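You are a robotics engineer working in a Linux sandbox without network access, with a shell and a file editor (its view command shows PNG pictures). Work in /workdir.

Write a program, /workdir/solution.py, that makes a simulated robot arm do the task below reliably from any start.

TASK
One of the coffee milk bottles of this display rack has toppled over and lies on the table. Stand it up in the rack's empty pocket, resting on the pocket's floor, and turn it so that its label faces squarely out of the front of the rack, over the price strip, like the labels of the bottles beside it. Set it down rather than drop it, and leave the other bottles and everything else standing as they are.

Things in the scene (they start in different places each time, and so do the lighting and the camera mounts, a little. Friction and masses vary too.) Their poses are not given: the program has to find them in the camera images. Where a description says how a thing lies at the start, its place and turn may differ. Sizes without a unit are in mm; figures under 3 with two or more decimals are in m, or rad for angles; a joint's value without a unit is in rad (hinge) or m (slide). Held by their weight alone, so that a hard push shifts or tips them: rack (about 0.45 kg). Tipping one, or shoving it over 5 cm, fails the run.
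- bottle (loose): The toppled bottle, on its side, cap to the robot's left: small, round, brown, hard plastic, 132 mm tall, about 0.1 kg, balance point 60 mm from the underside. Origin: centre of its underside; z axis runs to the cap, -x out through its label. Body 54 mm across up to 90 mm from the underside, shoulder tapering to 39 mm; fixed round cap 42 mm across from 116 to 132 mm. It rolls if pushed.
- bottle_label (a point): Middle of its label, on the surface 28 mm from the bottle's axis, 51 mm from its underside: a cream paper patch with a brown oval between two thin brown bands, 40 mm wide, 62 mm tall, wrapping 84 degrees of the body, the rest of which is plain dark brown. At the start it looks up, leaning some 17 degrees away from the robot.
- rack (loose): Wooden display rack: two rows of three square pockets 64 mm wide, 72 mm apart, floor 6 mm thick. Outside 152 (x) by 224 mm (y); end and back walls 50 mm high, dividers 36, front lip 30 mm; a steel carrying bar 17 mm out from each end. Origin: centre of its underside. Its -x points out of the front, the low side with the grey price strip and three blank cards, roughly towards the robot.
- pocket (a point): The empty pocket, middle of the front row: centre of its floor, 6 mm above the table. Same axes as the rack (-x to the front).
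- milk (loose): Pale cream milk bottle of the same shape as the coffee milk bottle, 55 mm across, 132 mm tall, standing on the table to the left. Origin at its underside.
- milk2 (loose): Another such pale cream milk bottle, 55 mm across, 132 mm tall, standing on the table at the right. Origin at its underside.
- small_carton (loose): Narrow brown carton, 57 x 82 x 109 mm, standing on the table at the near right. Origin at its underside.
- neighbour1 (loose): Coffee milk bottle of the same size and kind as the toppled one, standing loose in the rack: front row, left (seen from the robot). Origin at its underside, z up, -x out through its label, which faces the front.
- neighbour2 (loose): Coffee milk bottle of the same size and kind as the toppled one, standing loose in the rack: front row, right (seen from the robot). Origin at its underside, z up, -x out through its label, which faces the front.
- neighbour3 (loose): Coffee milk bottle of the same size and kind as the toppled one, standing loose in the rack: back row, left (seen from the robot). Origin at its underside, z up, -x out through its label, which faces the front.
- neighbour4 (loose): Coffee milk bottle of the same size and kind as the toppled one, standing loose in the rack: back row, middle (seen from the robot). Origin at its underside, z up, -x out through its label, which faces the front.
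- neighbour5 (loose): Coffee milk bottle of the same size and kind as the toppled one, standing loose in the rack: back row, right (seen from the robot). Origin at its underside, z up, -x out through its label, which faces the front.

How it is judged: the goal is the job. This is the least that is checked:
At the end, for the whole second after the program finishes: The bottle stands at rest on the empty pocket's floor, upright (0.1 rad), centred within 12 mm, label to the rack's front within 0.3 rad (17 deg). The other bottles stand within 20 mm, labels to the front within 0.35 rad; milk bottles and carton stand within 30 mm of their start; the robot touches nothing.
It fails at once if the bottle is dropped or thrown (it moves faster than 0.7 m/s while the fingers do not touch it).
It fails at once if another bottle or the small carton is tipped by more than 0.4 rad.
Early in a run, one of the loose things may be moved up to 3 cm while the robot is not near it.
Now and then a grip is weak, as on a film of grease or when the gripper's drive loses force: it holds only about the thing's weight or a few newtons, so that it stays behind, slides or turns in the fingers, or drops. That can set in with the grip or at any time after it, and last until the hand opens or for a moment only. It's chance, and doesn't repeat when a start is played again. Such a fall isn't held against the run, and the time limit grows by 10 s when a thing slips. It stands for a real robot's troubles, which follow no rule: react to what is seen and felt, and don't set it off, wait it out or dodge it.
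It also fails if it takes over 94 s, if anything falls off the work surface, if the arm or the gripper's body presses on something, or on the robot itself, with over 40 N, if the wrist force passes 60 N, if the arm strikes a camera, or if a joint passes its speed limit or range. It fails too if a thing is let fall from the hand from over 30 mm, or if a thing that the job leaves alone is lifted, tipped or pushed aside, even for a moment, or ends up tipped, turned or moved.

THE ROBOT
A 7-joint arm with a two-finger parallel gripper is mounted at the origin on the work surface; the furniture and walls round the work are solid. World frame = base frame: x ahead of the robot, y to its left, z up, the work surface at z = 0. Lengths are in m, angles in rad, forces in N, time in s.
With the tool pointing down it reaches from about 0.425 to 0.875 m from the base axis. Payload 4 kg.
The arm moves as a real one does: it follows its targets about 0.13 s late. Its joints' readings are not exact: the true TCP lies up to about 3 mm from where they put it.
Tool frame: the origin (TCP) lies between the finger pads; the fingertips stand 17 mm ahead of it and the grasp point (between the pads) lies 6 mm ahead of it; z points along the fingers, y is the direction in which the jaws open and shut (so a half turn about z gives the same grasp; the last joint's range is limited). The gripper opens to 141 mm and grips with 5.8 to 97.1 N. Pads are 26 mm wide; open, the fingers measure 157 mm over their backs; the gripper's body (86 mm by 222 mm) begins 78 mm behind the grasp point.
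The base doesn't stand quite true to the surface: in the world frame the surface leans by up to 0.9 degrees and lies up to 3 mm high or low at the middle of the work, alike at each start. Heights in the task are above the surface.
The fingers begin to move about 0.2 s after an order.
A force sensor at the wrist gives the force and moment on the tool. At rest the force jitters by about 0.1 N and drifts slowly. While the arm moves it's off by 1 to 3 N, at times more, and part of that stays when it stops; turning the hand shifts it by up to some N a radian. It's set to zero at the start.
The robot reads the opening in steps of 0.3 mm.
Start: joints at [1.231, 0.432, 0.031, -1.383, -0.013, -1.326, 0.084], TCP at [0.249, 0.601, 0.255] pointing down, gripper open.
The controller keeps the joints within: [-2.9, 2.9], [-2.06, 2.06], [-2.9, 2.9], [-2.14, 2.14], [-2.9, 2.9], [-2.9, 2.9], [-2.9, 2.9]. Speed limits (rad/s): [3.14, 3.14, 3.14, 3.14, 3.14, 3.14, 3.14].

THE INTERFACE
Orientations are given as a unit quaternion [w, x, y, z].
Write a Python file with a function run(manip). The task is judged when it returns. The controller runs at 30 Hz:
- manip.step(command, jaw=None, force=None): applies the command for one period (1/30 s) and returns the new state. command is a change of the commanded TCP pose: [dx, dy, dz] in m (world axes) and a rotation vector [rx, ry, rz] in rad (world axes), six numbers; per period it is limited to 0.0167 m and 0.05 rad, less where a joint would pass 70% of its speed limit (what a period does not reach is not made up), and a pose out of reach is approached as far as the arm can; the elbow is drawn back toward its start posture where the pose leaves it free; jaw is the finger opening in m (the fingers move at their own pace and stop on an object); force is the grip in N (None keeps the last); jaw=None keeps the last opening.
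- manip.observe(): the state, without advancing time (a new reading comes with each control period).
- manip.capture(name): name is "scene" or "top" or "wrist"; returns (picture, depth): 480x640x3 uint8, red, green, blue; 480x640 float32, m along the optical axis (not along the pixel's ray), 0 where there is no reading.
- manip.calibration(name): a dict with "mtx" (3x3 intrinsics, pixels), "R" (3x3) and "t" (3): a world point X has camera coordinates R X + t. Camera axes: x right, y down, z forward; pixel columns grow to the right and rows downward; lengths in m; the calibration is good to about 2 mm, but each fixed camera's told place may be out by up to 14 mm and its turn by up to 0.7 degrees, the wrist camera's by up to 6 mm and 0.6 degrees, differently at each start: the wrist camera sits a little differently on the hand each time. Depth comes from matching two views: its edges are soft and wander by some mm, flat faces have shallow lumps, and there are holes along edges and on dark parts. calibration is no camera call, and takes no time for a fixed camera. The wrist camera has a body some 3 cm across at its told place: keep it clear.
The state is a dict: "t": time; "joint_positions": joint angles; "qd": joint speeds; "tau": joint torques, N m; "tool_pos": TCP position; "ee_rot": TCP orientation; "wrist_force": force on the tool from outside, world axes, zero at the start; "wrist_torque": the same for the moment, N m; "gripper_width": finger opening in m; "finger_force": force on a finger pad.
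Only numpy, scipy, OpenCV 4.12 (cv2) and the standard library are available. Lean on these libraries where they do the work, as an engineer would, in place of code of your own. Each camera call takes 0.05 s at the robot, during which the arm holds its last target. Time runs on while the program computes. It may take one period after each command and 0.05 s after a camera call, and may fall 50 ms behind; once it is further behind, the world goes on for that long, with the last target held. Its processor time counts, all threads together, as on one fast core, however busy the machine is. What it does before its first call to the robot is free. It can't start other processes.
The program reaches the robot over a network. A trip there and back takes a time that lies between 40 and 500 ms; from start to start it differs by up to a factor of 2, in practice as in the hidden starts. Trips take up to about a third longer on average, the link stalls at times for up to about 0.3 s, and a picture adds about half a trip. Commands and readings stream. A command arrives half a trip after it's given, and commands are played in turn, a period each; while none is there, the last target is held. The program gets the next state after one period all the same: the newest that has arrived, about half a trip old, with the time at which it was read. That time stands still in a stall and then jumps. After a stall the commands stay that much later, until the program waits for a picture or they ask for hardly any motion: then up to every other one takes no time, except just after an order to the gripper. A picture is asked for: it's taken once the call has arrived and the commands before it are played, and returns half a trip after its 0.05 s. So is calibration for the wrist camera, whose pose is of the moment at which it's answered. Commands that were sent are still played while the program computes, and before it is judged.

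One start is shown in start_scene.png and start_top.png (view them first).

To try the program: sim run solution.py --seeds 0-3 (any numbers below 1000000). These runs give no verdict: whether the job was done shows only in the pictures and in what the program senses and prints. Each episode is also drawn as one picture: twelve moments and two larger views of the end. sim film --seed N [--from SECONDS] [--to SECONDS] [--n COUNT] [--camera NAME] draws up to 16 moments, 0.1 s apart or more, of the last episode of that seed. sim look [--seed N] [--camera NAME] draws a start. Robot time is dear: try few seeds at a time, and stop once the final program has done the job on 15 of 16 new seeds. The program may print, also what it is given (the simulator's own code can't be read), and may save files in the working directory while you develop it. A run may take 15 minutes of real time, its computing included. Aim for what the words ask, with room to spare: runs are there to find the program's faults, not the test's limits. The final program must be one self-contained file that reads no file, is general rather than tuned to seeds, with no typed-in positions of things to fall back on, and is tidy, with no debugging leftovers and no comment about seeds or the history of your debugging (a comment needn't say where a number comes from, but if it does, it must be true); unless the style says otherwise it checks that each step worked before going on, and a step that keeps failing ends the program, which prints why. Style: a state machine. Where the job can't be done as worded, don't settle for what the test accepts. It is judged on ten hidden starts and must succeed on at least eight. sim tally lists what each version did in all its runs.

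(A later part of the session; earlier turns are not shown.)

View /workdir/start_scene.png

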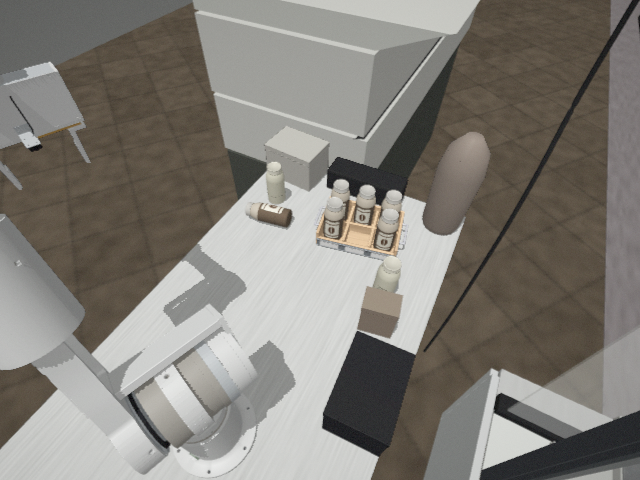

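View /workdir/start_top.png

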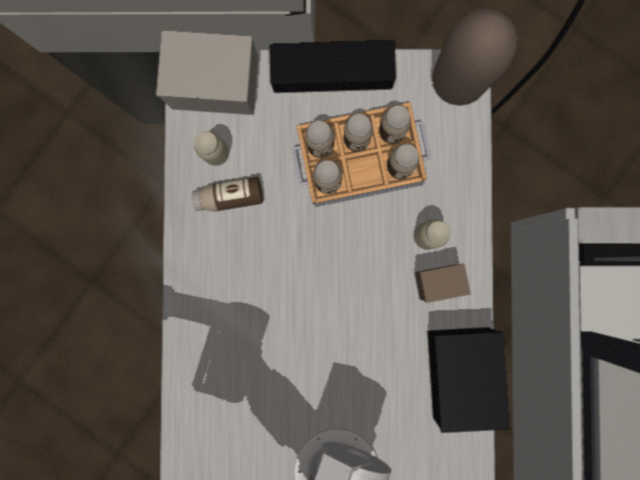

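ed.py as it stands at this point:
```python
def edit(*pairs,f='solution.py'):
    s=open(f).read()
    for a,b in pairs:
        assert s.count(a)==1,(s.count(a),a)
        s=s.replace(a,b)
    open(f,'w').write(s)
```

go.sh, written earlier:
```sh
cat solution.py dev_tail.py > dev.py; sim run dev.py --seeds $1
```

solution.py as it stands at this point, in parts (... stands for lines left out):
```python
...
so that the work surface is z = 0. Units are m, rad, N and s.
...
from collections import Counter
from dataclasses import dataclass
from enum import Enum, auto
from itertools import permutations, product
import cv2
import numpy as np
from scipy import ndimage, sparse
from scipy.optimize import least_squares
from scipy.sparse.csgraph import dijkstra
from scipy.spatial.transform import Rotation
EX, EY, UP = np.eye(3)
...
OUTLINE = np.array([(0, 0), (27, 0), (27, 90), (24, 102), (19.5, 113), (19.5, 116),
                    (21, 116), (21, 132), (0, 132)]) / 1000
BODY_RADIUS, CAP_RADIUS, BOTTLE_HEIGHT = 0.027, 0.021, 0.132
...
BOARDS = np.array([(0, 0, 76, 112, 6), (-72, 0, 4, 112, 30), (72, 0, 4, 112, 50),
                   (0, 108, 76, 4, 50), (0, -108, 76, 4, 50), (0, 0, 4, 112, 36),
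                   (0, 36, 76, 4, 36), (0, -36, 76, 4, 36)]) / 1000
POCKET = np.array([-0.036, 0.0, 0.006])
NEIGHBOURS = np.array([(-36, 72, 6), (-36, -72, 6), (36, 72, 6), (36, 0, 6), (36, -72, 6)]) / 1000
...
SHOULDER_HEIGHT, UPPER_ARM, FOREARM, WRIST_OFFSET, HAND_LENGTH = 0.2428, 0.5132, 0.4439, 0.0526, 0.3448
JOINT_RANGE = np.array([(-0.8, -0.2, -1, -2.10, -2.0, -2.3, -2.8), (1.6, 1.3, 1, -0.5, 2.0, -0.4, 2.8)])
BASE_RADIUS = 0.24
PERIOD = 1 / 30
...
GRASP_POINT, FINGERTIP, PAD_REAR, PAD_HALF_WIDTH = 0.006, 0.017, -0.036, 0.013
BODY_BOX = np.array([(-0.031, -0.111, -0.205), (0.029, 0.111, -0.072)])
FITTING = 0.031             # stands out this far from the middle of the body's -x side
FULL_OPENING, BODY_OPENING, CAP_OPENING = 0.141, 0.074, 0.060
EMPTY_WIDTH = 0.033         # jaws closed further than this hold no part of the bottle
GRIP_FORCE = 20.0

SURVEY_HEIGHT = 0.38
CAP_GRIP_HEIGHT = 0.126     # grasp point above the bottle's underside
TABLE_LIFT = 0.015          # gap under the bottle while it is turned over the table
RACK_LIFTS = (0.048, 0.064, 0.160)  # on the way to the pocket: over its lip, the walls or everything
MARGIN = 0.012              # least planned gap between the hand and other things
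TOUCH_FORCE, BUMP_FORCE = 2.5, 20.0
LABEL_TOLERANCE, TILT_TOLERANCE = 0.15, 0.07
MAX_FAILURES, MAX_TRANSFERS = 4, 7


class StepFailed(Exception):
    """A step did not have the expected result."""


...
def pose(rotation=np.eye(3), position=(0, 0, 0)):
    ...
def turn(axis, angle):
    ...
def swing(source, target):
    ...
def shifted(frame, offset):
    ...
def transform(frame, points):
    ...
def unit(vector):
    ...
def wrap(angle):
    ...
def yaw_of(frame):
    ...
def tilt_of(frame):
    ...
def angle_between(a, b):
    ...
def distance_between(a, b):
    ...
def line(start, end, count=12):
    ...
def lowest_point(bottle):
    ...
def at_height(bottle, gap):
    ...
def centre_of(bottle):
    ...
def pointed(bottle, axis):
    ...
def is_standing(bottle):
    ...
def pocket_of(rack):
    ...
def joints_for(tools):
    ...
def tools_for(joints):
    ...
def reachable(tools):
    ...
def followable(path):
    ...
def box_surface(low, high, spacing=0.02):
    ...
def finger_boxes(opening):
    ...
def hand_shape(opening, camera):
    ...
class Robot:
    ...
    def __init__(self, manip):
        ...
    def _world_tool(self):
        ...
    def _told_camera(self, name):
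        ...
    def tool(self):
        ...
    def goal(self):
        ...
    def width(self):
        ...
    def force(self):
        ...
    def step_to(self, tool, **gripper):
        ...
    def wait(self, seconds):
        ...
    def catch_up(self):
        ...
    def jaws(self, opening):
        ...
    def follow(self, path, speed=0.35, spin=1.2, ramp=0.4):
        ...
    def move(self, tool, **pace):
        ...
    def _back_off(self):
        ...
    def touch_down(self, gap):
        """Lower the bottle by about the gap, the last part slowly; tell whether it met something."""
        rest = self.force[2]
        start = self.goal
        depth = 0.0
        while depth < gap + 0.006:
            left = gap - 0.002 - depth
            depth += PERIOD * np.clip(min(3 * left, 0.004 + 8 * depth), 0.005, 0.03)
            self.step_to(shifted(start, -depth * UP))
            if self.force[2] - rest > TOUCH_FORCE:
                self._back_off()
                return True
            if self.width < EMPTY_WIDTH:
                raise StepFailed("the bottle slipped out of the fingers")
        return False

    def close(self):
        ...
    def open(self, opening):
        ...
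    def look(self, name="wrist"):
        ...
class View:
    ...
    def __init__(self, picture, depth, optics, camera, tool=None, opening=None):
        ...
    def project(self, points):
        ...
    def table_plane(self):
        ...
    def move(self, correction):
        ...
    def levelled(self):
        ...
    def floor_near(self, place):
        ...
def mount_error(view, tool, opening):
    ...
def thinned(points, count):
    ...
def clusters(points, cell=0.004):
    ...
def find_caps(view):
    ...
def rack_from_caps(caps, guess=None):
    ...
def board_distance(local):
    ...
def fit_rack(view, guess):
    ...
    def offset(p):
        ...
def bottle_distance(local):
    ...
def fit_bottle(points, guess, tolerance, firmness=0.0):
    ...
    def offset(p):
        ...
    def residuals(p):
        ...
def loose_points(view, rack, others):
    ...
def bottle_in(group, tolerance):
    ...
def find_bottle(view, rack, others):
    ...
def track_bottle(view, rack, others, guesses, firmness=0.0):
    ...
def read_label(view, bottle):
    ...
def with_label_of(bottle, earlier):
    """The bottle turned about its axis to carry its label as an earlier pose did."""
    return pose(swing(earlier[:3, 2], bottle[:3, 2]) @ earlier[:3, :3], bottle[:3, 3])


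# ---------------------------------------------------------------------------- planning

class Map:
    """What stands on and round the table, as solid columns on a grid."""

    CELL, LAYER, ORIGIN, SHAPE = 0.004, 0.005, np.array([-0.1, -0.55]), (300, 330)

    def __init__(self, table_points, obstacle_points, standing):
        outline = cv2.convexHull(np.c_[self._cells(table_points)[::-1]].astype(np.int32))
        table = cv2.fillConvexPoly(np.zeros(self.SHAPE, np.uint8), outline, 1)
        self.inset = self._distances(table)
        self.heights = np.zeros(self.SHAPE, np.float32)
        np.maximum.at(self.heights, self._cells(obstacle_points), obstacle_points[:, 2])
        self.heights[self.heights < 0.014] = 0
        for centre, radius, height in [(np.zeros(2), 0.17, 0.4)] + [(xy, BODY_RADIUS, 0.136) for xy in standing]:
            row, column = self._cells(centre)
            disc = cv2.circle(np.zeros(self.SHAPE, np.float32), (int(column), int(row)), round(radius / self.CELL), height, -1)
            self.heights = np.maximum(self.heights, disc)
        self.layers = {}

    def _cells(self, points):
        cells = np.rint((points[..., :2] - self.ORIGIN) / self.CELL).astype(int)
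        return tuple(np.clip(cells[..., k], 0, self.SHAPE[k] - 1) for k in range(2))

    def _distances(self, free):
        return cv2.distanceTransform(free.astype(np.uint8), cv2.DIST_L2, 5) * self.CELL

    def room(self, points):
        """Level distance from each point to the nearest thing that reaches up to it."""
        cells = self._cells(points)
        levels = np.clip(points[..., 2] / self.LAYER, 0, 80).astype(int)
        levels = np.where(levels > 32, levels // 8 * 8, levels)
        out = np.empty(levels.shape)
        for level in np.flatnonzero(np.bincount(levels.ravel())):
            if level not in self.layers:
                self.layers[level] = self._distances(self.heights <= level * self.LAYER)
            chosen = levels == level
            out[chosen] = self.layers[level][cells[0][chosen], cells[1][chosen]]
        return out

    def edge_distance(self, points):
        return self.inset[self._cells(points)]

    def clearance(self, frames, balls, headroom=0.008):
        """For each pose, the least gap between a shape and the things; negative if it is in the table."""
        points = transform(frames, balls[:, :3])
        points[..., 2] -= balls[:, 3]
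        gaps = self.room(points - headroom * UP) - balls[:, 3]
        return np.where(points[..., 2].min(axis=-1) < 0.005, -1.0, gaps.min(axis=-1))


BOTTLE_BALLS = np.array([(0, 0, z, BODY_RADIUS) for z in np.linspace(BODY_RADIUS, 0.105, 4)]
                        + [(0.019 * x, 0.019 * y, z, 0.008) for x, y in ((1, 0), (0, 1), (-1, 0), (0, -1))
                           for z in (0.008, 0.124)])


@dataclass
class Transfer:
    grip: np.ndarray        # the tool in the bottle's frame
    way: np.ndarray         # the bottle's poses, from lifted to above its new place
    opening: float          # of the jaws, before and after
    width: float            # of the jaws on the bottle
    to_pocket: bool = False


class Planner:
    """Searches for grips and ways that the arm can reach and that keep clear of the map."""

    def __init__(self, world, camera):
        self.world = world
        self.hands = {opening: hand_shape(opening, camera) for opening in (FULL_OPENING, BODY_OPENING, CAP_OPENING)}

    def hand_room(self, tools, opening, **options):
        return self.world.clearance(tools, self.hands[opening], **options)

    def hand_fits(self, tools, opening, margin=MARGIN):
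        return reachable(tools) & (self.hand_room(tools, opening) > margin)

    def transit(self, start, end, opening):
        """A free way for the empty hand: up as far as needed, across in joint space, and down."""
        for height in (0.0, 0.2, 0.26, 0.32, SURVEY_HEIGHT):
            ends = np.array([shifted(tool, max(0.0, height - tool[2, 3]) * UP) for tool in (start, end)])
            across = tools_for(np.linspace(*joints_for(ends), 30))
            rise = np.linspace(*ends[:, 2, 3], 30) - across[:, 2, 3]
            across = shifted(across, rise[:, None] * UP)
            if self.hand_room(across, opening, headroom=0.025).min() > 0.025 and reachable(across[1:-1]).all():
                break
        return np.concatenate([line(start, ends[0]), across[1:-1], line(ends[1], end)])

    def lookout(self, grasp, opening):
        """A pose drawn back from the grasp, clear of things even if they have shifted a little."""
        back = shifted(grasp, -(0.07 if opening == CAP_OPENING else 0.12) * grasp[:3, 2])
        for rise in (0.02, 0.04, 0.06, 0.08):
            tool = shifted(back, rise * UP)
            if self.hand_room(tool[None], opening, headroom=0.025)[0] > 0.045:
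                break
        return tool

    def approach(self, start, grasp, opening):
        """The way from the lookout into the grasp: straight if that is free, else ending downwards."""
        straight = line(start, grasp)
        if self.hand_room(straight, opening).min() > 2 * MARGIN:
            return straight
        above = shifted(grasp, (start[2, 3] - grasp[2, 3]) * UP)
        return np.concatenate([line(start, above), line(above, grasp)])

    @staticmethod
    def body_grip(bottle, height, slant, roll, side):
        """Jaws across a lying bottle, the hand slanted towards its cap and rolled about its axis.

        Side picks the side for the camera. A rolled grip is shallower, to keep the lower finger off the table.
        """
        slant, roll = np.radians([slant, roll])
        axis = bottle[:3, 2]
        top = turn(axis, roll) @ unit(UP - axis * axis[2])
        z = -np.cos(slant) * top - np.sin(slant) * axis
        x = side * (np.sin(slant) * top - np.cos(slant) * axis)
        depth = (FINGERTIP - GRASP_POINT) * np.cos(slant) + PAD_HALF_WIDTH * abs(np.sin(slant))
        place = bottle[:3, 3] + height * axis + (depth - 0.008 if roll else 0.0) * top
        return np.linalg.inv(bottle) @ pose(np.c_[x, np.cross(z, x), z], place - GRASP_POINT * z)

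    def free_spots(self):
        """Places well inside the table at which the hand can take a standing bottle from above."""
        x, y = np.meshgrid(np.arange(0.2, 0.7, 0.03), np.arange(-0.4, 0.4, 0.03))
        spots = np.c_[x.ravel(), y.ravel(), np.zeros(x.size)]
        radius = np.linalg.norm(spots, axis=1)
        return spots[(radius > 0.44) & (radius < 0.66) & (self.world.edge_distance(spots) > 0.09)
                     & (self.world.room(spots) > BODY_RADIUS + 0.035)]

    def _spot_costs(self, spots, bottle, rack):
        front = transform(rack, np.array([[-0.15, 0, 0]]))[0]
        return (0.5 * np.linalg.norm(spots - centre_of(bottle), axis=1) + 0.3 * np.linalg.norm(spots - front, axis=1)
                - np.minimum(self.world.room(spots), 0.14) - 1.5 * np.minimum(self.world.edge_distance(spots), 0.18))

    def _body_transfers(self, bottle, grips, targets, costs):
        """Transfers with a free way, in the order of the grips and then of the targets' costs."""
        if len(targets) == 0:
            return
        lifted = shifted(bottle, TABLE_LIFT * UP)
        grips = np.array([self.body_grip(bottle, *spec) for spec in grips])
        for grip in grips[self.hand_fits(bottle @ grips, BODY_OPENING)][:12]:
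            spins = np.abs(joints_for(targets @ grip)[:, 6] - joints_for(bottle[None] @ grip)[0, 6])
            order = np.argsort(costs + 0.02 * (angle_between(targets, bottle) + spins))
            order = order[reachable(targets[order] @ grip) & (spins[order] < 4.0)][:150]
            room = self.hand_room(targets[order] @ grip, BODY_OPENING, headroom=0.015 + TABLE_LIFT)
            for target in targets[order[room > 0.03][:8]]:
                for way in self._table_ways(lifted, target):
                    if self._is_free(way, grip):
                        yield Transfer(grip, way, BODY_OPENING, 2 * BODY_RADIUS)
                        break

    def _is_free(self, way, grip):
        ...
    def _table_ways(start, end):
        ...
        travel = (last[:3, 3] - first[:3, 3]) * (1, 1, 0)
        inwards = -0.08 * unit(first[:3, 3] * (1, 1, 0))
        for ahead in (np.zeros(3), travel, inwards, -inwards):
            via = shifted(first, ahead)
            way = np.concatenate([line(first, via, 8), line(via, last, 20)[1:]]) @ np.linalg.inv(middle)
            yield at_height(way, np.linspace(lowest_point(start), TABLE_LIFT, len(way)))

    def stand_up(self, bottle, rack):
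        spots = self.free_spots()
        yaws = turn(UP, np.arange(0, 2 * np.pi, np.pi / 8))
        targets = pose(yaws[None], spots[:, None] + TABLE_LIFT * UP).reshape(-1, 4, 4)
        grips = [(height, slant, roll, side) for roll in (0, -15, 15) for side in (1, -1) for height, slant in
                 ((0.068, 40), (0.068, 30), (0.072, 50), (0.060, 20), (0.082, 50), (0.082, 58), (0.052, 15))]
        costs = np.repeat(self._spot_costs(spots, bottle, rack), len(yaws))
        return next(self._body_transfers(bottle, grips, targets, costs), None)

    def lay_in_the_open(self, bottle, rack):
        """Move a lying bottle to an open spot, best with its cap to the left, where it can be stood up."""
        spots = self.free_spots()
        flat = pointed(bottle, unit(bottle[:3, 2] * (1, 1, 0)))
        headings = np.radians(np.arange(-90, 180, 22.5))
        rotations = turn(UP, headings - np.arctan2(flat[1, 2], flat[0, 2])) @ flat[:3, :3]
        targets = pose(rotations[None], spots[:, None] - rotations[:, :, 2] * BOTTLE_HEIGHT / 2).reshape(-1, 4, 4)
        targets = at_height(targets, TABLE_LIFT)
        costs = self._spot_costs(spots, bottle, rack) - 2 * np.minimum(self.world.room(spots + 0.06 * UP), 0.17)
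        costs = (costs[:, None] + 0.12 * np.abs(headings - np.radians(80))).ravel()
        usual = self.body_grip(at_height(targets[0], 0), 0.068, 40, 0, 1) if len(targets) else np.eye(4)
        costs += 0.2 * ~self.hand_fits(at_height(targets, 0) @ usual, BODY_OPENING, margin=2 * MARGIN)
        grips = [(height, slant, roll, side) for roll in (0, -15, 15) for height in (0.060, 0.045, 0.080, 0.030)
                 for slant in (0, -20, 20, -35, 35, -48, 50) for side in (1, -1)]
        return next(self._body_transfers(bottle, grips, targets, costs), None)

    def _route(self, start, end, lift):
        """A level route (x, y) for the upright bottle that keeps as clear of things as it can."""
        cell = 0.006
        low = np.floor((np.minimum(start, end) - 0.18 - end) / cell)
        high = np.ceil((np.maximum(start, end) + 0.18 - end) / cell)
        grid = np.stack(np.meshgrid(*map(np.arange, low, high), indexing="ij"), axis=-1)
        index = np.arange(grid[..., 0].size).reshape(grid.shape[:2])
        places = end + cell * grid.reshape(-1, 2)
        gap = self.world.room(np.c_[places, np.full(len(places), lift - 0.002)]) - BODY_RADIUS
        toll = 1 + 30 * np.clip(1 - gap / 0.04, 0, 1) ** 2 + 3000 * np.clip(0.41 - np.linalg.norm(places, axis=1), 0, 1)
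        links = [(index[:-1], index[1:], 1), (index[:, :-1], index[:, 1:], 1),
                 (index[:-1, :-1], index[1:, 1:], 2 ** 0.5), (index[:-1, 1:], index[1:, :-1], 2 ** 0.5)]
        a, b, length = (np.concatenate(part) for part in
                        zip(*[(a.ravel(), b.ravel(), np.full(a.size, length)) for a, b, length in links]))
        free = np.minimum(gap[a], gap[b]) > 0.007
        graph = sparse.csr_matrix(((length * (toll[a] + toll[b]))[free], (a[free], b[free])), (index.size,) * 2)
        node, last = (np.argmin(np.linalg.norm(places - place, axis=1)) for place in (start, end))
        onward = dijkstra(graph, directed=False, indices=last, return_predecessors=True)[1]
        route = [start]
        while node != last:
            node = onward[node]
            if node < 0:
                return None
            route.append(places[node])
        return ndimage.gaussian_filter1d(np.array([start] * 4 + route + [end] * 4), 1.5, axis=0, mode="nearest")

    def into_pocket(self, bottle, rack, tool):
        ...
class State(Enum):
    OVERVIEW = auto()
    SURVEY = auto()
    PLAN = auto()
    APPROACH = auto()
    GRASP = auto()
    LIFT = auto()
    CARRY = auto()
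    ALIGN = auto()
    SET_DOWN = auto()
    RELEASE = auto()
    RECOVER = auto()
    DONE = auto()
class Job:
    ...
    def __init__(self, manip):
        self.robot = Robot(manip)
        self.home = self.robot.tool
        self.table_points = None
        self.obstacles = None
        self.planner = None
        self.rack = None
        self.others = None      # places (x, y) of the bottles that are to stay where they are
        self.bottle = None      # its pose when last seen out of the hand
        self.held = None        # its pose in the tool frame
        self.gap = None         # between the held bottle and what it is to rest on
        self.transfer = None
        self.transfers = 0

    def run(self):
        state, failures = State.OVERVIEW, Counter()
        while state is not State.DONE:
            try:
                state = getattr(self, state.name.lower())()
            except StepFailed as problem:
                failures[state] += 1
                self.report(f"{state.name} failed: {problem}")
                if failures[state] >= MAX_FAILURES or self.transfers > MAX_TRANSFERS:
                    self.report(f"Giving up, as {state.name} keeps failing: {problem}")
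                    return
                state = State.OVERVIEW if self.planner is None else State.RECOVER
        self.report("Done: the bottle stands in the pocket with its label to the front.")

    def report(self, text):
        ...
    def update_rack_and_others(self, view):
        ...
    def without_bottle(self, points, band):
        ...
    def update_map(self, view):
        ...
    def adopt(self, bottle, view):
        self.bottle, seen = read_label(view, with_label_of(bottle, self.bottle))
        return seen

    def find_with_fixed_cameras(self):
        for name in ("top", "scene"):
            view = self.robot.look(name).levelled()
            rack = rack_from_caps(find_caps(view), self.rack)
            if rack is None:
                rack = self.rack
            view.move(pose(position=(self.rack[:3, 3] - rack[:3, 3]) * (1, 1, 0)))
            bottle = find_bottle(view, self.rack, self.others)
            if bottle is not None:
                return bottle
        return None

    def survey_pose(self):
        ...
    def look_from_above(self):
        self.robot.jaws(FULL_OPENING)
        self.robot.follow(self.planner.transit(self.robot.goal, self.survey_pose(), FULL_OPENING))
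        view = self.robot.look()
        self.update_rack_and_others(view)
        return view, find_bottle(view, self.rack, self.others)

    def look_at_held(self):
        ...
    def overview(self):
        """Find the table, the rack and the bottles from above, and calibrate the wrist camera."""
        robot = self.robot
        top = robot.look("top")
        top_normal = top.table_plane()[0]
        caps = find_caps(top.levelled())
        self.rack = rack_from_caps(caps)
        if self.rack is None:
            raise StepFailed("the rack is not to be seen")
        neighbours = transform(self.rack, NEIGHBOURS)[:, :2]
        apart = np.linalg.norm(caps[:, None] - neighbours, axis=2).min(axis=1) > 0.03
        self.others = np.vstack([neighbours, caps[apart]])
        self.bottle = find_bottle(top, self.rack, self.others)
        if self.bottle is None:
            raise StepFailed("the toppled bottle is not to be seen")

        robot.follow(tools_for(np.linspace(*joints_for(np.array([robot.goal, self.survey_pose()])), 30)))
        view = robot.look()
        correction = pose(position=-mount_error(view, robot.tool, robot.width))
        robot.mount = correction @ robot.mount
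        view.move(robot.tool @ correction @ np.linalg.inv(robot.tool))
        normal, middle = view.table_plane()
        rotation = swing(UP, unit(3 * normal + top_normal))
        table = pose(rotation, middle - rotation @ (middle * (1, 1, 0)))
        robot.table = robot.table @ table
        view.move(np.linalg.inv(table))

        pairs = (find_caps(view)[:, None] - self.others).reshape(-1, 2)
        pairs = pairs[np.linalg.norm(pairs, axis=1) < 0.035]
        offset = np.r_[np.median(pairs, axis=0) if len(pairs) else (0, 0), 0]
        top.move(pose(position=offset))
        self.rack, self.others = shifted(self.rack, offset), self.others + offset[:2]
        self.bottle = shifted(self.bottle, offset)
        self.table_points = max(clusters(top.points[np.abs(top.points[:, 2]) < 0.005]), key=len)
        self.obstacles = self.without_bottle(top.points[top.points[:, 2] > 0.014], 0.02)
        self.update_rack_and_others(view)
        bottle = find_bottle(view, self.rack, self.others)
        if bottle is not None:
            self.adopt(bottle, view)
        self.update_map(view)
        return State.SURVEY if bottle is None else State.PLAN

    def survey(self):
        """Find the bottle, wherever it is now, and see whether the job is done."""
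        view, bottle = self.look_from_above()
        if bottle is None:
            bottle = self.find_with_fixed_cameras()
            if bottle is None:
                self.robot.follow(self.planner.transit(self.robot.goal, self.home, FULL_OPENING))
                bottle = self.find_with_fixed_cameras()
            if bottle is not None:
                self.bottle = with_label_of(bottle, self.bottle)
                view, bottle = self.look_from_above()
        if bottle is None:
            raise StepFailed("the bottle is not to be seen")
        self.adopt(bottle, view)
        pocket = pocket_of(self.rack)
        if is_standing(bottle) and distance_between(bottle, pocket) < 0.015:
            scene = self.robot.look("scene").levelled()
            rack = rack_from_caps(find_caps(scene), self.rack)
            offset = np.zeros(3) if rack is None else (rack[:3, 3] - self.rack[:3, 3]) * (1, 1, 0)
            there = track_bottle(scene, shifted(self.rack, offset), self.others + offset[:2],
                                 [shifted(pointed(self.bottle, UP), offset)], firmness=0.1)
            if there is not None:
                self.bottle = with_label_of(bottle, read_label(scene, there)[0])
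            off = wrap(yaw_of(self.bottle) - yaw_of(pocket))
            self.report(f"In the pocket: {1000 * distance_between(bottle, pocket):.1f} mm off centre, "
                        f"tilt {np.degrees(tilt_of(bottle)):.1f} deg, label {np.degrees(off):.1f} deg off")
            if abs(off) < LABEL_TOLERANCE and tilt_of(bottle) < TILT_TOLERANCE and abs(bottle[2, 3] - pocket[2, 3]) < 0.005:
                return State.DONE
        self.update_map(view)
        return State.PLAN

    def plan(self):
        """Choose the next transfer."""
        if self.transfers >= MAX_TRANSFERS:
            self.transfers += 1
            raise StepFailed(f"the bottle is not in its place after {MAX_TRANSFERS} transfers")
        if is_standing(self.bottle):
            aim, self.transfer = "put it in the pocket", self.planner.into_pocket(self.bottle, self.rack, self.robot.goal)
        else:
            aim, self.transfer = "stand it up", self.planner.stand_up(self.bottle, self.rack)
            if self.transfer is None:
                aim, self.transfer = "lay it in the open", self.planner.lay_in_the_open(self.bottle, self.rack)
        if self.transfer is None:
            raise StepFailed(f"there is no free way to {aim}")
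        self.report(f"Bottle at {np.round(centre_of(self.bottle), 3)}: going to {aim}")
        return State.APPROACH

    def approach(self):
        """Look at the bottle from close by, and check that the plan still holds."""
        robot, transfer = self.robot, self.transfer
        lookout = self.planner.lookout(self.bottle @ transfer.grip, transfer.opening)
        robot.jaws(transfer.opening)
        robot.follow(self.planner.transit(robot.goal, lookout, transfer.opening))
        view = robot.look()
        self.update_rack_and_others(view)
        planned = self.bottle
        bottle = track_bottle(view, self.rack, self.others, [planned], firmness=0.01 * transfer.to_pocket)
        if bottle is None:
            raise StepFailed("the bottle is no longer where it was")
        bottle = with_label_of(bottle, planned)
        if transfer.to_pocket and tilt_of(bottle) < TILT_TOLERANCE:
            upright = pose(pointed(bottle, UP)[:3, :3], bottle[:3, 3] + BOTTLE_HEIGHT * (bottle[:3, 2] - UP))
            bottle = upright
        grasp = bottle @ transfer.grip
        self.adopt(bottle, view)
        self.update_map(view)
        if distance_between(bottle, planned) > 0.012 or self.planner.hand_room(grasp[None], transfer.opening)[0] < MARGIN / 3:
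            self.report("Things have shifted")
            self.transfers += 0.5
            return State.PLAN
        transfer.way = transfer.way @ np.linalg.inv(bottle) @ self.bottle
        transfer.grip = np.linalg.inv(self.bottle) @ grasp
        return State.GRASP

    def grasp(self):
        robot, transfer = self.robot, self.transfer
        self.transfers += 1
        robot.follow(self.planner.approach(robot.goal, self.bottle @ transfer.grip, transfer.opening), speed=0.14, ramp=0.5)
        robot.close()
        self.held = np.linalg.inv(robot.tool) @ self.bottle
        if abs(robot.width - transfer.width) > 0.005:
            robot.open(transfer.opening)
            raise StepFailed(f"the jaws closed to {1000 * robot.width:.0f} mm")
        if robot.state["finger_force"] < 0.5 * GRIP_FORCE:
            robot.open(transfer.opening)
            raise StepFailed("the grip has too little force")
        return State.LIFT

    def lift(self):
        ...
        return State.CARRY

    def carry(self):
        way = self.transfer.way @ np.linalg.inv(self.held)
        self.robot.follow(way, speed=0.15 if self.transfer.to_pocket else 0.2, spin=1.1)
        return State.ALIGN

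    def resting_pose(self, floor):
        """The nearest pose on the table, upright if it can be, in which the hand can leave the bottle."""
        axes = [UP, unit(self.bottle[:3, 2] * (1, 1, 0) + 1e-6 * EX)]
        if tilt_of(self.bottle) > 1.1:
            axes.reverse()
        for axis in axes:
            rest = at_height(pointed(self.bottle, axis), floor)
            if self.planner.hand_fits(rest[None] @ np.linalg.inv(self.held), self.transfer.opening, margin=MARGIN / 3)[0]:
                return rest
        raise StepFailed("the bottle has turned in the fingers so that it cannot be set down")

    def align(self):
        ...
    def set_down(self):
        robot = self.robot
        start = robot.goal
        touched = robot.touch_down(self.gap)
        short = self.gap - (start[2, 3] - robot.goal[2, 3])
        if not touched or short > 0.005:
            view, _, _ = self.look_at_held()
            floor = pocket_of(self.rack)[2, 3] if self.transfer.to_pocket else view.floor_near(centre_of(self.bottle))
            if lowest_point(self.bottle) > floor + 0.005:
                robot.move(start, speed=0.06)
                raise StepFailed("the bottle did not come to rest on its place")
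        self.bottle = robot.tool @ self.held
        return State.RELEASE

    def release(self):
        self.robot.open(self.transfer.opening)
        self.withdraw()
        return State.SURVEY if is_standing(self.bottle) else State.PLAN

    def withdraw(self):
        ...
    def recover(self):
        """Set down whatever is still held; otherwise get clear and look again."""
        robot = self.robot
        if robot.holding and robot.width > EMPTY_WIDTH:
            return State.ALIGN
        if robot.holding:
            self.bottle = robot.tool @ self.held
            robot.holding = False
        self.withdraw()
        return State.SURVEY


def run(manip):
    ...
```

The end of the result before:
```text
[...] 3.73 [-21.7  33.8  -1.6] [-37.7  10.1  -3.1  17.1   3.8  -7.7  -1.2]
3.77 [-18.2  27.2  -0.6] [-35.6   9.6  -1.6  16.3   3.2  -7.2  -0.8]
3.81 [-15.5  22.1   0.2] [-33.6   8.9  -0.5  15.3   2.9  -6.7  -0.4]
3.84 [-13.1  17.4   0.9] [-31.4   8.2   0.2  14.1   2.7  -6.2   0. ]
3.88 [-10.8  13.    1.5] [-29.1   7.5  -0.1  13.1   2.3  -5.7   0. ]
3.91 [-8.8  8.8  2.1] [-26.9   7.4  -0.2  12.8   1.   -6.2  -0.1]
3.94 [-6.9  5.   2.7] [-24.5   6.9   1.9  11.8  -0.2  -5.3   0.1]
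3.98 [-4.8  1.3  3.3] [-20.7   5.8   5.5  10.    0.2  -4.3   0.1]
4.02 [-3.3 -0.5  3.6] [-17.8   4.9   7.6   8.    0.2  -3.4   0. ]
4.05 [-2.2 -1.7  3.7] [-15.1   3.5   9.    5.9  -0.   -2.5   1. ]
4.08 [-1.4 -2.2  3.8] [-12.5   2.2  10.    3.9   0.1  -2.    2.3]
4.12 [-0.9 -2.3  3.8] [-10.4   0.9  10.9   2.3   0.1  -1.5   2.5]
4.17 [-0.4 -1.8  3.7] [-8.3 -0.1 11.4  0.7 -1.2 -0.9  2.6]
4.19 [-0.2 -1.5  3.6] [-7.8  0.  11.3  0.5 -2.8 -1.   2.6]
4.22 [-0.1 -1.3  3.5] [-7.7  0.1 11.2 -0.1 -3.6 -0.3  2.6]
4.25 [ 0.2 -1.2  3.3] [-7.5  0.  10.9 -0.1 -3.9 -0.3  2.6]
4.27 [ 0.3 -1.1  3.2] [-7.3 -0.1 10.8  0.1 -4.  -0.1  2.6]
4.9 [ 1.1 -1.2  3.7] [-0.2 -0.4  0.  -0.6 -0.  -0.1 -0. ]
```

```bash
cd /workdir; cat > a6.py <<'E'
import sys,pickle,numpy as np
from solution import *
np.set_printoptions(precision=1,suppress=True,linewidth=190)
rec=pickle.load(open(f'data/run_{sys.argv[1]}.pkl','rb'))
for l in rec['looks']:
    if l['name']!='wrist':continue
    v=View(l['im'],l['depth'],l['optics'],l['camera'],l['tool'],l['width']);n,m=v.table_plane()
    R=swing(n,UP);p=l['tool'][:3,3];r0=fit_rack(v,l['rack']);v.move(pose(R,p-R@p));r=fit_rack(v,l['rack'])
    print(f"{l['state']:9}",np.degrees(n[:2]).round(2)*10,round(m[2]*1e3,1),*[(x[:3,3]*1e3,np.degrees(yaw_of(x)).round(1)) for x in(r0,r) if x is not None])
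E
python3 a6.py 71585
```

```text
overview  [0.4 1.9] -0.0 (array([564.4,   9.6,  -0.4]), np.float64(-15.2)) (array([564.9,  10.5,  -0.7]), np.float64(-15.5))
approach  [-1.4 -1.6] 0.6
lift      [-1.4 -2.1] 1.7
align     [-5.7 -2.5] -0.2
survey    [0.7 1.8] -1.7 (array([564.8,  16.4,  -2. ]), np.float64(-13.9)) (array([565.1,  17. ,  -2. ]), np.float64(-14.1))
approach  [0.6 1. ] 0.2 (array([565.6,  15.9,   0.1]), np.float64(-14.6)) (array([565.7,  16.2,  -0.1]), np.float64(-14.7))
lift      [0.4 0.7] 0.6 (array([565.2,  19. ,   0.5]), np.float64(-14.1)) (array([565.4,  19.1,   0.4]), np.float64(-14.2))
align     [-2.2 -1.1] -0.8 (array([566.4,  19.8,  -0.6]), np.float64(-14.1)) (array([566.1,  19.7,  -0.9]), np.float64(-14.2))
survey    [-0.2  0.4] -1.0 (array([566.7,  18.6,  -1.3]), np.float64(-14.7)) (array([566.6,  18.5,  -1.3]), np.float64(-14.6))
```

```bash
cd /workdir; cat >> a6.py <<'E'
    print('      ',(find_caps(v)*1e3).ravel())
S=rec['steps']
for n,c,k,s in S[45:75:2]:print(n,round(s['t'],2),s['tool_pos']*1e3,s['joint_positions']*100)
E
python3 a6.py 71585
```

```text
overview  [0.4 1.9] -0.0 (array([564.4,   9.6,  -0.4]), np.float64(-15.2)) (array([564.9,  10.5,  -0.7]), np.float64(-15.5))
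       [ 441.  -209.2  512.8  -46.   551.    91.2  581.7  -65.5  603.1    3.3  619.5   72.8  639.7  229.6]
approach  [-1.4 -1.6] 0.6
       [546.2 106.9]
lift      [-1.4 -2.1] 1.7
       []
align     [-5.7 -2.5] -0.2
       []
survey    [0.7 1.8] -1.7 (array([564.8,  16.4,  -2. ]), np.float64(-13.9)) (array([565.1,  17. ,  -2. ]), np.float64(-14.1))
       [ 412.6  166.   444.2 -204.5  514.7  -40.6  551.7   96.6  583.5  -58.9  603.8    9.9  619.6   79.2  638.1  236.3]
approach  [0.6 1. ] 0.2 (array([565.6,  15.9,   0.1]), np.float64(-14.6)) (array([565.7,  16.2,  -0.1]), np.float64(-14.7))
       [412.4 165.9 512.8 -41.9 550.2  96.4]
lift      [0.4 0.7] 0.6 (array([565.2,  19. ,   0.5]), np.float64(-14.1)) (array([565.4,  19.1,   0.4]), np.float64(-14.2))
       [412.  166.1]
align     [-2.2 -1.1] -0.8 (array([566.4,  19.8,  -0.6]), np.float64(-14.1)) (array([566.1,  19.7,  -0.9]), np.float64(-14.2))
       [551.6  99.8 604.1  12.8 619.8  82. ]
survey    [-0.2  0.4] -1.0 (array([566.7,  18.6,  -1.3]), np.float64(-14.7)) (array([566.6,  18.5,  -1.3]), np.float64(-14.6))
       [ 446.  -203.6  515.7  -41.   531.4   24.3  552.6   96.7  584.5  -58.7  605.4    9.7  620.4   79.2  639.7  236.6]
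overview 2.72 [435.1 381.  329.9] [  93.3   29.8  -17.1 -141.8    4.6 -142.6   20.2]
overview 2.79 [445.2 357.6 336.1] [  90.6   28.6  -18.9 -142.2    4.9 -143.5   21.5]
overview 2.86 [453.3 336.3 341.6] [  88.2   27.4  -20.4 -142.5    5.  -144.3   22.8]
overview 2.92 [460.4 314.7 347. ] [  85.8   26.2  -21.9 -142.9    5.2 -145.2   24.1]
overview 2.99 [466.6 292.8 352.4] [  83.4   25.   -23.5 -143.3    5.3 -146.    25.5]
overview 3.06 [471.8 270.7 357.7] [  81.    23.8  -25.  -143.7    5.3 -146.8   26.9]
overview 3.12 [475.9 248.3 363. ] [  78.6   22.6  -26.5 -144.2    5.3 -147.7   28.4]
overview 3.19 [479.  225.9 368.1] [  76.2   21.3  -28.  -144.6    5.3 -148.5   29.9]
overview 3.26 [481.  204.  373.2] [  73.8   20.1  -29.5 -145.     5.3 -149.3   31.4]
overview 3.33 [482.1 184.1 377.7] [  71.6   18.9  -30.7 -145.4    5.3 -150.1   32.9]
overview 3.36 [482.3 175.3 379.6] [  70.6   18.4  -31.2 -145.6    5.2 -150.5   33.6]
overview 3.42 [481.9 160.7 382.5] [  69.    17.6  -32.1 -145.9    5.  -151.1   34.7]
approach 4.53 [480.4 151.4 383.6] [  64.4   16.1  -28.  -147.1    3.9 -151.5   36.5]
approach 4.6 [480.4 151.6 383.6] [  64.5   16.1  -28.  -147.1    3.9 -151.5   36.5]
approach 4.67 [480.3 151.8 383.6] [  64.5   16.1  -28.  -147.1    3.9 -151.5   36.5]
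```

```bash
cd /workdir; python3 - <<'E'
from ed import edit
s=open('solution.py').read()
def cut(a,b):return s[s.index(a):s.index(b)]
edit(
("MARGIN = 0.012 ","MARGIN = 0.014 "),
("MAX_FAILURES, MAX_TRANSFERS = 4, 7","MAX_FAILURES, MAX_PLANS = 4, 10"),
("TABLE_LIFT = 0.015 ","RIM_GAP = 0.035             # over the pocket's floor, the bottle is just clear of the dividers\nTABLE_LIFT = 0.015 "),
("0.004 + 8 * depth), 0.005, 0.03)","0.004 + 8 * depth), 0.005, 0.022)"),
("            left = gap - 0.002 - depth\n","            left = gap - 0.001 - depth\n"),
("> 0.007\n        graph","> 0.011\n        graph"),
('''                        yield Transfer(grip, way, BODY_OPENING, 2 * BODY_RADIUS)
                        break
''','''                        return Transfer(grip, way, BODY_OPENING, 2 * (CAP_RADIUS if grip[2, 3] > 0.1 else BODY_RADIUS))
        return None
'''),
('''    def _body_transfers(self, bottle, grips, targets, costs):
        """Transfers with a free way, in the order of the grips and then of the targets' costs."""
        if len(targets) == 0:
            return
''','''    def _side_transfer(self, bottle, grips, targets, costs):
        """The first transfer with a free way, in the order of the grips and then of the targets' costs."""
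'''),
(cut("    def stand_up","    def _route"),'''    def stand_up(self, bottle, rack):
        """Stand a lying bottle on a free spot."""
        spots = self.free_spots()
        yaws = turn(UP, np.arange(0, 2 * np.pi, np.pi / 8))
        targets = pose(yaws[None], spots[:, None] + TABLE_LIFT * UP).reshape(-1, 4, 4)
        costs = np.repeat(self._spot_costs(spots, bottle, rack), len(yaws))
        grips = [(height, slant, roll, side) for roll in (0, -15, 15) for side in (1, -1) for height, slant in
                 ((0.068, 40), (0.068, 30), (0.072, 50), (0.060, 20), (0.082, 50), (0.082, 58), (0.052, 15))]
        return self._side_transfer(bottle, grips, targets, costs)

    def lay_in_the_open(self, bottle, rack):
        """Move a lying bottle to an open spot, best with its cap to the left, where it can be stood up."""
        spots = self.free_spots()
        flat = pointed(bottle, unit(bottle[:3, 2] * (1, 1, 0)))
        headings = np.radians(np.arange(-90, 180, 22.5))
        rotations = turn(UP, headings - np.arctan2(flat[1, 2], flat[0, 2])) @ flat[:3, :3]
        targets = pose(rotations[None], spots[:, None] - rotations[:, :, 2] * BOTTLE_HEIGHT / 2).reshape(-1, 4, 4)
        costs = self._spot_costs(spots, bottle, rack) - 2 * np.minimum(self.world.room(spots + 0.06 * UP), 0.17)
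        costs = (costs[:, None] + 0.12 * np.abs(headings - np.radians(80))).ravel()
        next_grasps = at_height(targets, 0) @ self.side_grip(flat, 0.068, 40, 0, 1)
        costs += 0.2 * ~self.hand_fits(next_grasps, BODY_OPENING, margin=2 * MARGIN)
        grips = [(height, slant, roll, side) for roll in (0, -15, 15) for height in (0.060, 0.045, 0.080, 0.030)
                 for slant in (0, -20, 20, -35, 35, -48, 50) for side in (1, -1)]
        grips += [(0.128, slant, 0, side) for slant in (0, 25, 45, 58) for side in (1, -1)]
        return self._side_transfer(bottle, grips, at_height(targets, TABLE_LIFT), costs)

'''),
("def body_grip","def side_grip"),("[self.body_grip(bottle, *spec)","[self.side_grip(bottle, *spec)"),
('''        return spots[(radius > 0.44) & (radius < 0.66) & (self.world.edge_distance(spots) > 0.09)
                     & (self.world.room(spots) > BODY_RADIUS + 0.035)]
''','''        spots = spots[(radius > 0.44) & (radius < 0.66) & (self.world.edge_distance(spots) > 0.09)
                      & (self.world.room(spots) > BODY_RADIUS + 0.035)]
        if len(spots) == 0:
            raise StepFailed("there is no free spot on the table")
        return spots
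'''),
("        self.transfers = 0\n","        self.plans = 0\n"),
("        self.held = None        # its pose in the tool frame\n","        self.label_known = False\n        self.held = None        # its pose in the tool frame\n"),
(" or self.transfers > MAX_TRANSFERS:"," or self.plans > MAX_PLANS:"),
('''        self.bottle, seen = read_label(view, with_label_of(bottle, self.bottle))
        return seen
''','''        """Take over a new pose of the bottle, with the label where the view shows it, or else where it was."""
        self.bottle, seen = read_label(view, with_label_of(bottle, self.bottle))
        self.label_known |= seen

    def view_from_fixed(self, name):
        """A fixed camera's view, shifted to agree with the wrist camera on the table and the rack."""
        view = self.robot.look(name).levelled()
        rack = rack_from_caps(find_caps(view), self.rack)
        return view if rack is None else view.move(pose(position=(self.rack - rack)[:3, 3] * (1, 1, 0)))

    def read_label_from_the_side(self):
        """Read the standing bottle's label with the scene camera; tell whether it was seen."""
        view = self.view_from_fixed("scene")
        bottle = track_bottle(view, self.rack, self.others, [pointed(self.bottle, UP)], firmness=0.1)
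        if bottle is None:
            return False
        bottle, seen = read_label(view, bottle)
        self.bottle = with_label_of(self.bottle, bottle)
        self.label_known |= seen
        return seen
'''),
(cut('''            view = self.robot.look(name).levelled()
            rack = rack_from''','''            if bottle is not None:
                return bottle
        return None'''),'''            bottle = find_bottle(self.view_from_fixed(name), self.rack, self.others)
'''),
(cut('''        if is_standing(bottle) and distance_between(bottle, pocket) < 0.015:''','''        if is_standing(self.bottle):
            aim'''),'''        if is_standing(bottle) and distance_between(bottle, pocket) < 0.015:
            seen = self.read_label_from_the_side()
            off = wrap(yaw_of(self.bottle) - yaw_of(pocket))
            self.report(f"In the pocket: {1000 * distance_between(bottle, pocket):.1f} mm off centre, "
                        f"tilt {np.degrees(tilt_of(bottle)):.1f} deg, label {np.degrees(off):.1f} deg off "
                        f"({'as seen' if seen else 'as reckoned'})")
            on_floor = abs(bottle[2, 3] - pocket[2, 3]) < 0.005 and tilt_of(bottle) < TILT_TOLERANCE
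            if on_floor and self.label_known and abs(off) < LABEL_TOLERANCE:
                return State.DONE
        elif is_standing(bottle) and not self.label_known:
            self.read_label_from_the_side()
        self.update_map(view)
        return State.PLAN

    def plan(self):
        """Choose the next transfer."""
        self.plans += 1
        if self.plans > MAX_PLANS:
            raise StepFailed(f"the bottle is not in its place after {MAX_PLANS} tries")
'''),
('''            upright = pose(pointed(bottle, UP)[:3, :3], bottle[:3, 3] + BOTTLE_HEIGHT * (bottle[:3, 2] - UP))
            bottle = upright
''','''            bottle = pose(pointed(bottle, UP)[:3, :3], bottle[:3, 3] + BOTTLE_HEIGHT * (bottle[:3, 2] - UP))
'''),
("[0] < MARGIN / 3:","[0] < MARGIN / 2:"),
("            self.transfers += 0.5\n",""),("        self.transfers += 1\n        robot.follow","        robot.follow"),
(cut("    def resting_pose","    def release"),'''    def over_pocket(self):
        return is_standing(self.bottle) and np.linalg.norm((self.bottle - pocket_of(self.rack))[:2, 3]) < 0.04

    def rest_in_pocket(self, view):
        """The bottle's place in the pocket, from the picture that also shows the bottle."""
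        rack = fit_rack(view, self.rack)
        if rack is None or distance_between(rack, self.rack) > 0.015:
            raise StepFailed("the rack cannot be made out under the bottle")
        self.rack = rack
        off = wrap(yaw_of(self.bottle) - yaw_of(rack))
        return pocket_of(rack) @ pose(turn(UP, off if abs(off) > 0.3 else 0.0))     # more takes a new grip

    def rest_on_table(self, view, rather_flat):
        """The nearest pose, upright or flat, in which the hand can leave the bottle on the table."""
        axes = [UP, unit(self.bottle[:3, 2] * (1, 1, 0) + 1e-6 * EX)]
        if tilt_of(self.bottle) > (0.3 if rather_flat else 1.1):
            axes.reverse()
        for axis in axes:
            rest = at_height(pointed(self.bottle, axis), view.floor_near(centre_of(self.bottle)))[None]
            if (self.planner.hand_fits(rest @ np.linalg.inv(self.held), self.transfer.opening, margin=MARGIN / 3)[0]
                    and self.planner.world.clearance(at_height(rest, 0.008), BOTTLE_BALLS)[0] > -0.004):
                return rest[0]
        raise StepFailed("the bottle cannot be set down as it sits in the fingers")

    def align(self):
        """Bring the bottle, as it really sits in the hand, squarely over its place.

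        The joints have play that can swallow a small move, so over the pocket each one is checked.
        """
        for attempt in range(6):
            view, _, _ = self.look_at_held()
            over_pocket = self.over_pocket()
            rest = self.rest_in_pocket(view) if over_pocket else self.rest_on_table(view, rather_flat=attempt > 2)
            gap = lowest_point(self.bottle) - lowest_point(rest)
            turned = angle_between(rest, self.bottle)
            aside = np.linalg.norm((rest - self.bottle)[:2, 3]) if over_pocket else 0.0
            inside = gap < RIM_GAP - 0.012 and aside < 0.007
            if over_pocket and gap < RIM_GAP + 0.004 and turned < TILT_TOLERANCE and (inside or aside < 0.002 + 0.0003 * attempt):
                self.gap = gap
                return State.SET_DOWN
            self.gap = RIM_GAP if over_pocket and not inside else max(gap, 0.004 * (turned > TILT_TOLERANCE))
            way = line(self.bottle, rest)
            way = at_height(way, lowest_point(rest) + np.linspace(gap, self.gap, len(way)))
            self.robot.follow(way @ np.linalg.inv(self.held), speed=0.05, spin=0.6, ramp=0.25)
            if not over_pocket and turned < TILT_TOLERANCE:
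                return State.SET_DOWN
        raise StepFailed("the bottle keeps shifting in the fingers")

    def set_down(self):
        """Lower the bottle until it is felt to land; if that is not felt where it should be, look."""
        robot = self.robot
        start = robot.goal
        touched = robot.touch_down(self.gap)
        short = self.gap - (start[2, 3] - robot.goal[2, 3])
        if not touched or short > 0.005:
            view, _, _ = self.look_at_held()
            floor = pocket_of(self.rack)[2, 3] if self.over_pocket() else view.floor_near(centre_of(self.bottle))
            if lowest_point(self.bottle) > floor + 0.005 or 0.2 < tilt_of(self.bottle) < np.pi / 2 - 0.2:
                if touched:
                    robot.move(start, speed=0.06)
                raise StepFailed("the bottle did not come to rest on its place")
        self.bottle = robot.tool @ self.held
        return State.RELEASE

'''),
('''            self.bottle = robot.tool @ self.held
            robot.holding = False
''','''            self.bottle = robot.tool @ self.held
            robot.holding = self.label_known = False
'''),
('''        self.withdraw()
        return State.SURVEY if is_standing(self.bottle) else State.PLAN
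''','''        self.withdraw()
        return State.SURVEY if is_standing(self.bottle) else State.PLAN
'''),
)
E
export OMP_NUM_THREADS=1 OPENBLAS_NUM_THREADS=1; python3 t4.py | cut -c1-400; sh go.sh 18; sh go.sh 25-26
```

```text
Counter({'S P48': 98, ('g', 40, 1): 83, 'L S P48': 15, ('g', 40, -1): 14, ('g', 50, 1): 5, 'S P160': 5, ('g', 30, 1): 5, ('g', 58, -1): 4, ('g', 30, -1): 4, ('g', 20, -1): 4, ('g', 15, -1): 1, 'L S P160': 1, 'S P64': 1}) 0.041015561136718795 0.22883449600000016
seed 18: ran (41.6 s, 1.52 s of it while the program computed)
  peaks (forces smoothed over 0.04 s; joint_speed as a share of its limit): {'wrist_N': 18.66, 'joint_speed': 0.49}
  printed:
    [  4.2 s] Bottle at [0.574 0.277 0.026]: going to stand it up
    [ 21.3 s] Bottle at [0.505 0.167 0.065]: going to put it in the pocket
    [ 39.3 s] In the pocket: 3.3 mm off centre, tilt 2.2 deg, label 2.7 deg off (as seen)
    [ 39.3 s] Done: the bottle stands in the pocket with its label to the front.
    overview:4.2 plan:4.2 approach:7.1 grasp:10.0 lift:11.5 carry:13.7 align:14.9 set_down:16.8 release:18.4 survey:21.3 plan:21.3 approach:23.6 grasp:25.8 lift:27.3 carry:30.2 align:32.3 set_down:36.0 release:37.3 survey:39.3
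    tag 77693
seed 18 drawn, picture: /workdir/pics/film_9_18.png
1 run
seed 25: ran (11.09 s, 1.26 s of it while the program computed)
  peaks (forces smoothed over 0.04 s; joint_speed as a share of its limit): {'wrist_N': 3.2, 'joint_speed': 0.14}
  printed:
    [  3.7 s] PLAN failed: there is no free way to lay it in the open
    [  5.6 s] PLAN failed: there is no free way to lay it in the open
    [  7.5 s] PLAN failed: there is no free way to lay it in the open
    [  9.4 s] PLAN failed: there is no free way to lay it in the open
    [  9.4 s] Giving up, as PLAN keeps failing: there is no free way to lay it in the open
    overview:3.7 plan:3.7 recover:4.4 survey:5.6 plan:5.6 recover:6.1 survey:7.5 plan:7.5 recover:8.1 survey:9.4 plan:9.4
    tag 73665
seed 26: ran (11.43 s, 1.46 s of it while the program computed)
  peaks (forces smoothed over 0.04 s; joint_speed as a share of its limit): {'wrist_N': 3.88, 'joint_speed': 0.13}
  printed:
    [  3.7 s] PLAN failed: there is no free way to lay it in the open
    [  5.8 s] PLAN failed: there is no free way to lay it in the open
    [  7.7 s] PLAN failed: there is no free way to lay it in the open
    [  9.6 s] PLAN failed: there is no free way to lay it in the open
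    [  9.6 s] Giving up, as PLAN keeps failing: there is no free way to lay it in the open
    overview:3.7 plan:3.7 recover:4.4 survey:5.8 plan:5.8 recover:6.5 survey:7.7 plan:7.7 recover:8.4 survey:9.6 plan:9.6
    tag 45950
seed 25 drawn, picture: /workdir/pics/film_11_25.png
seed 26 drawn, picture: /workdir/pics/film_11_26.png
2 run
```

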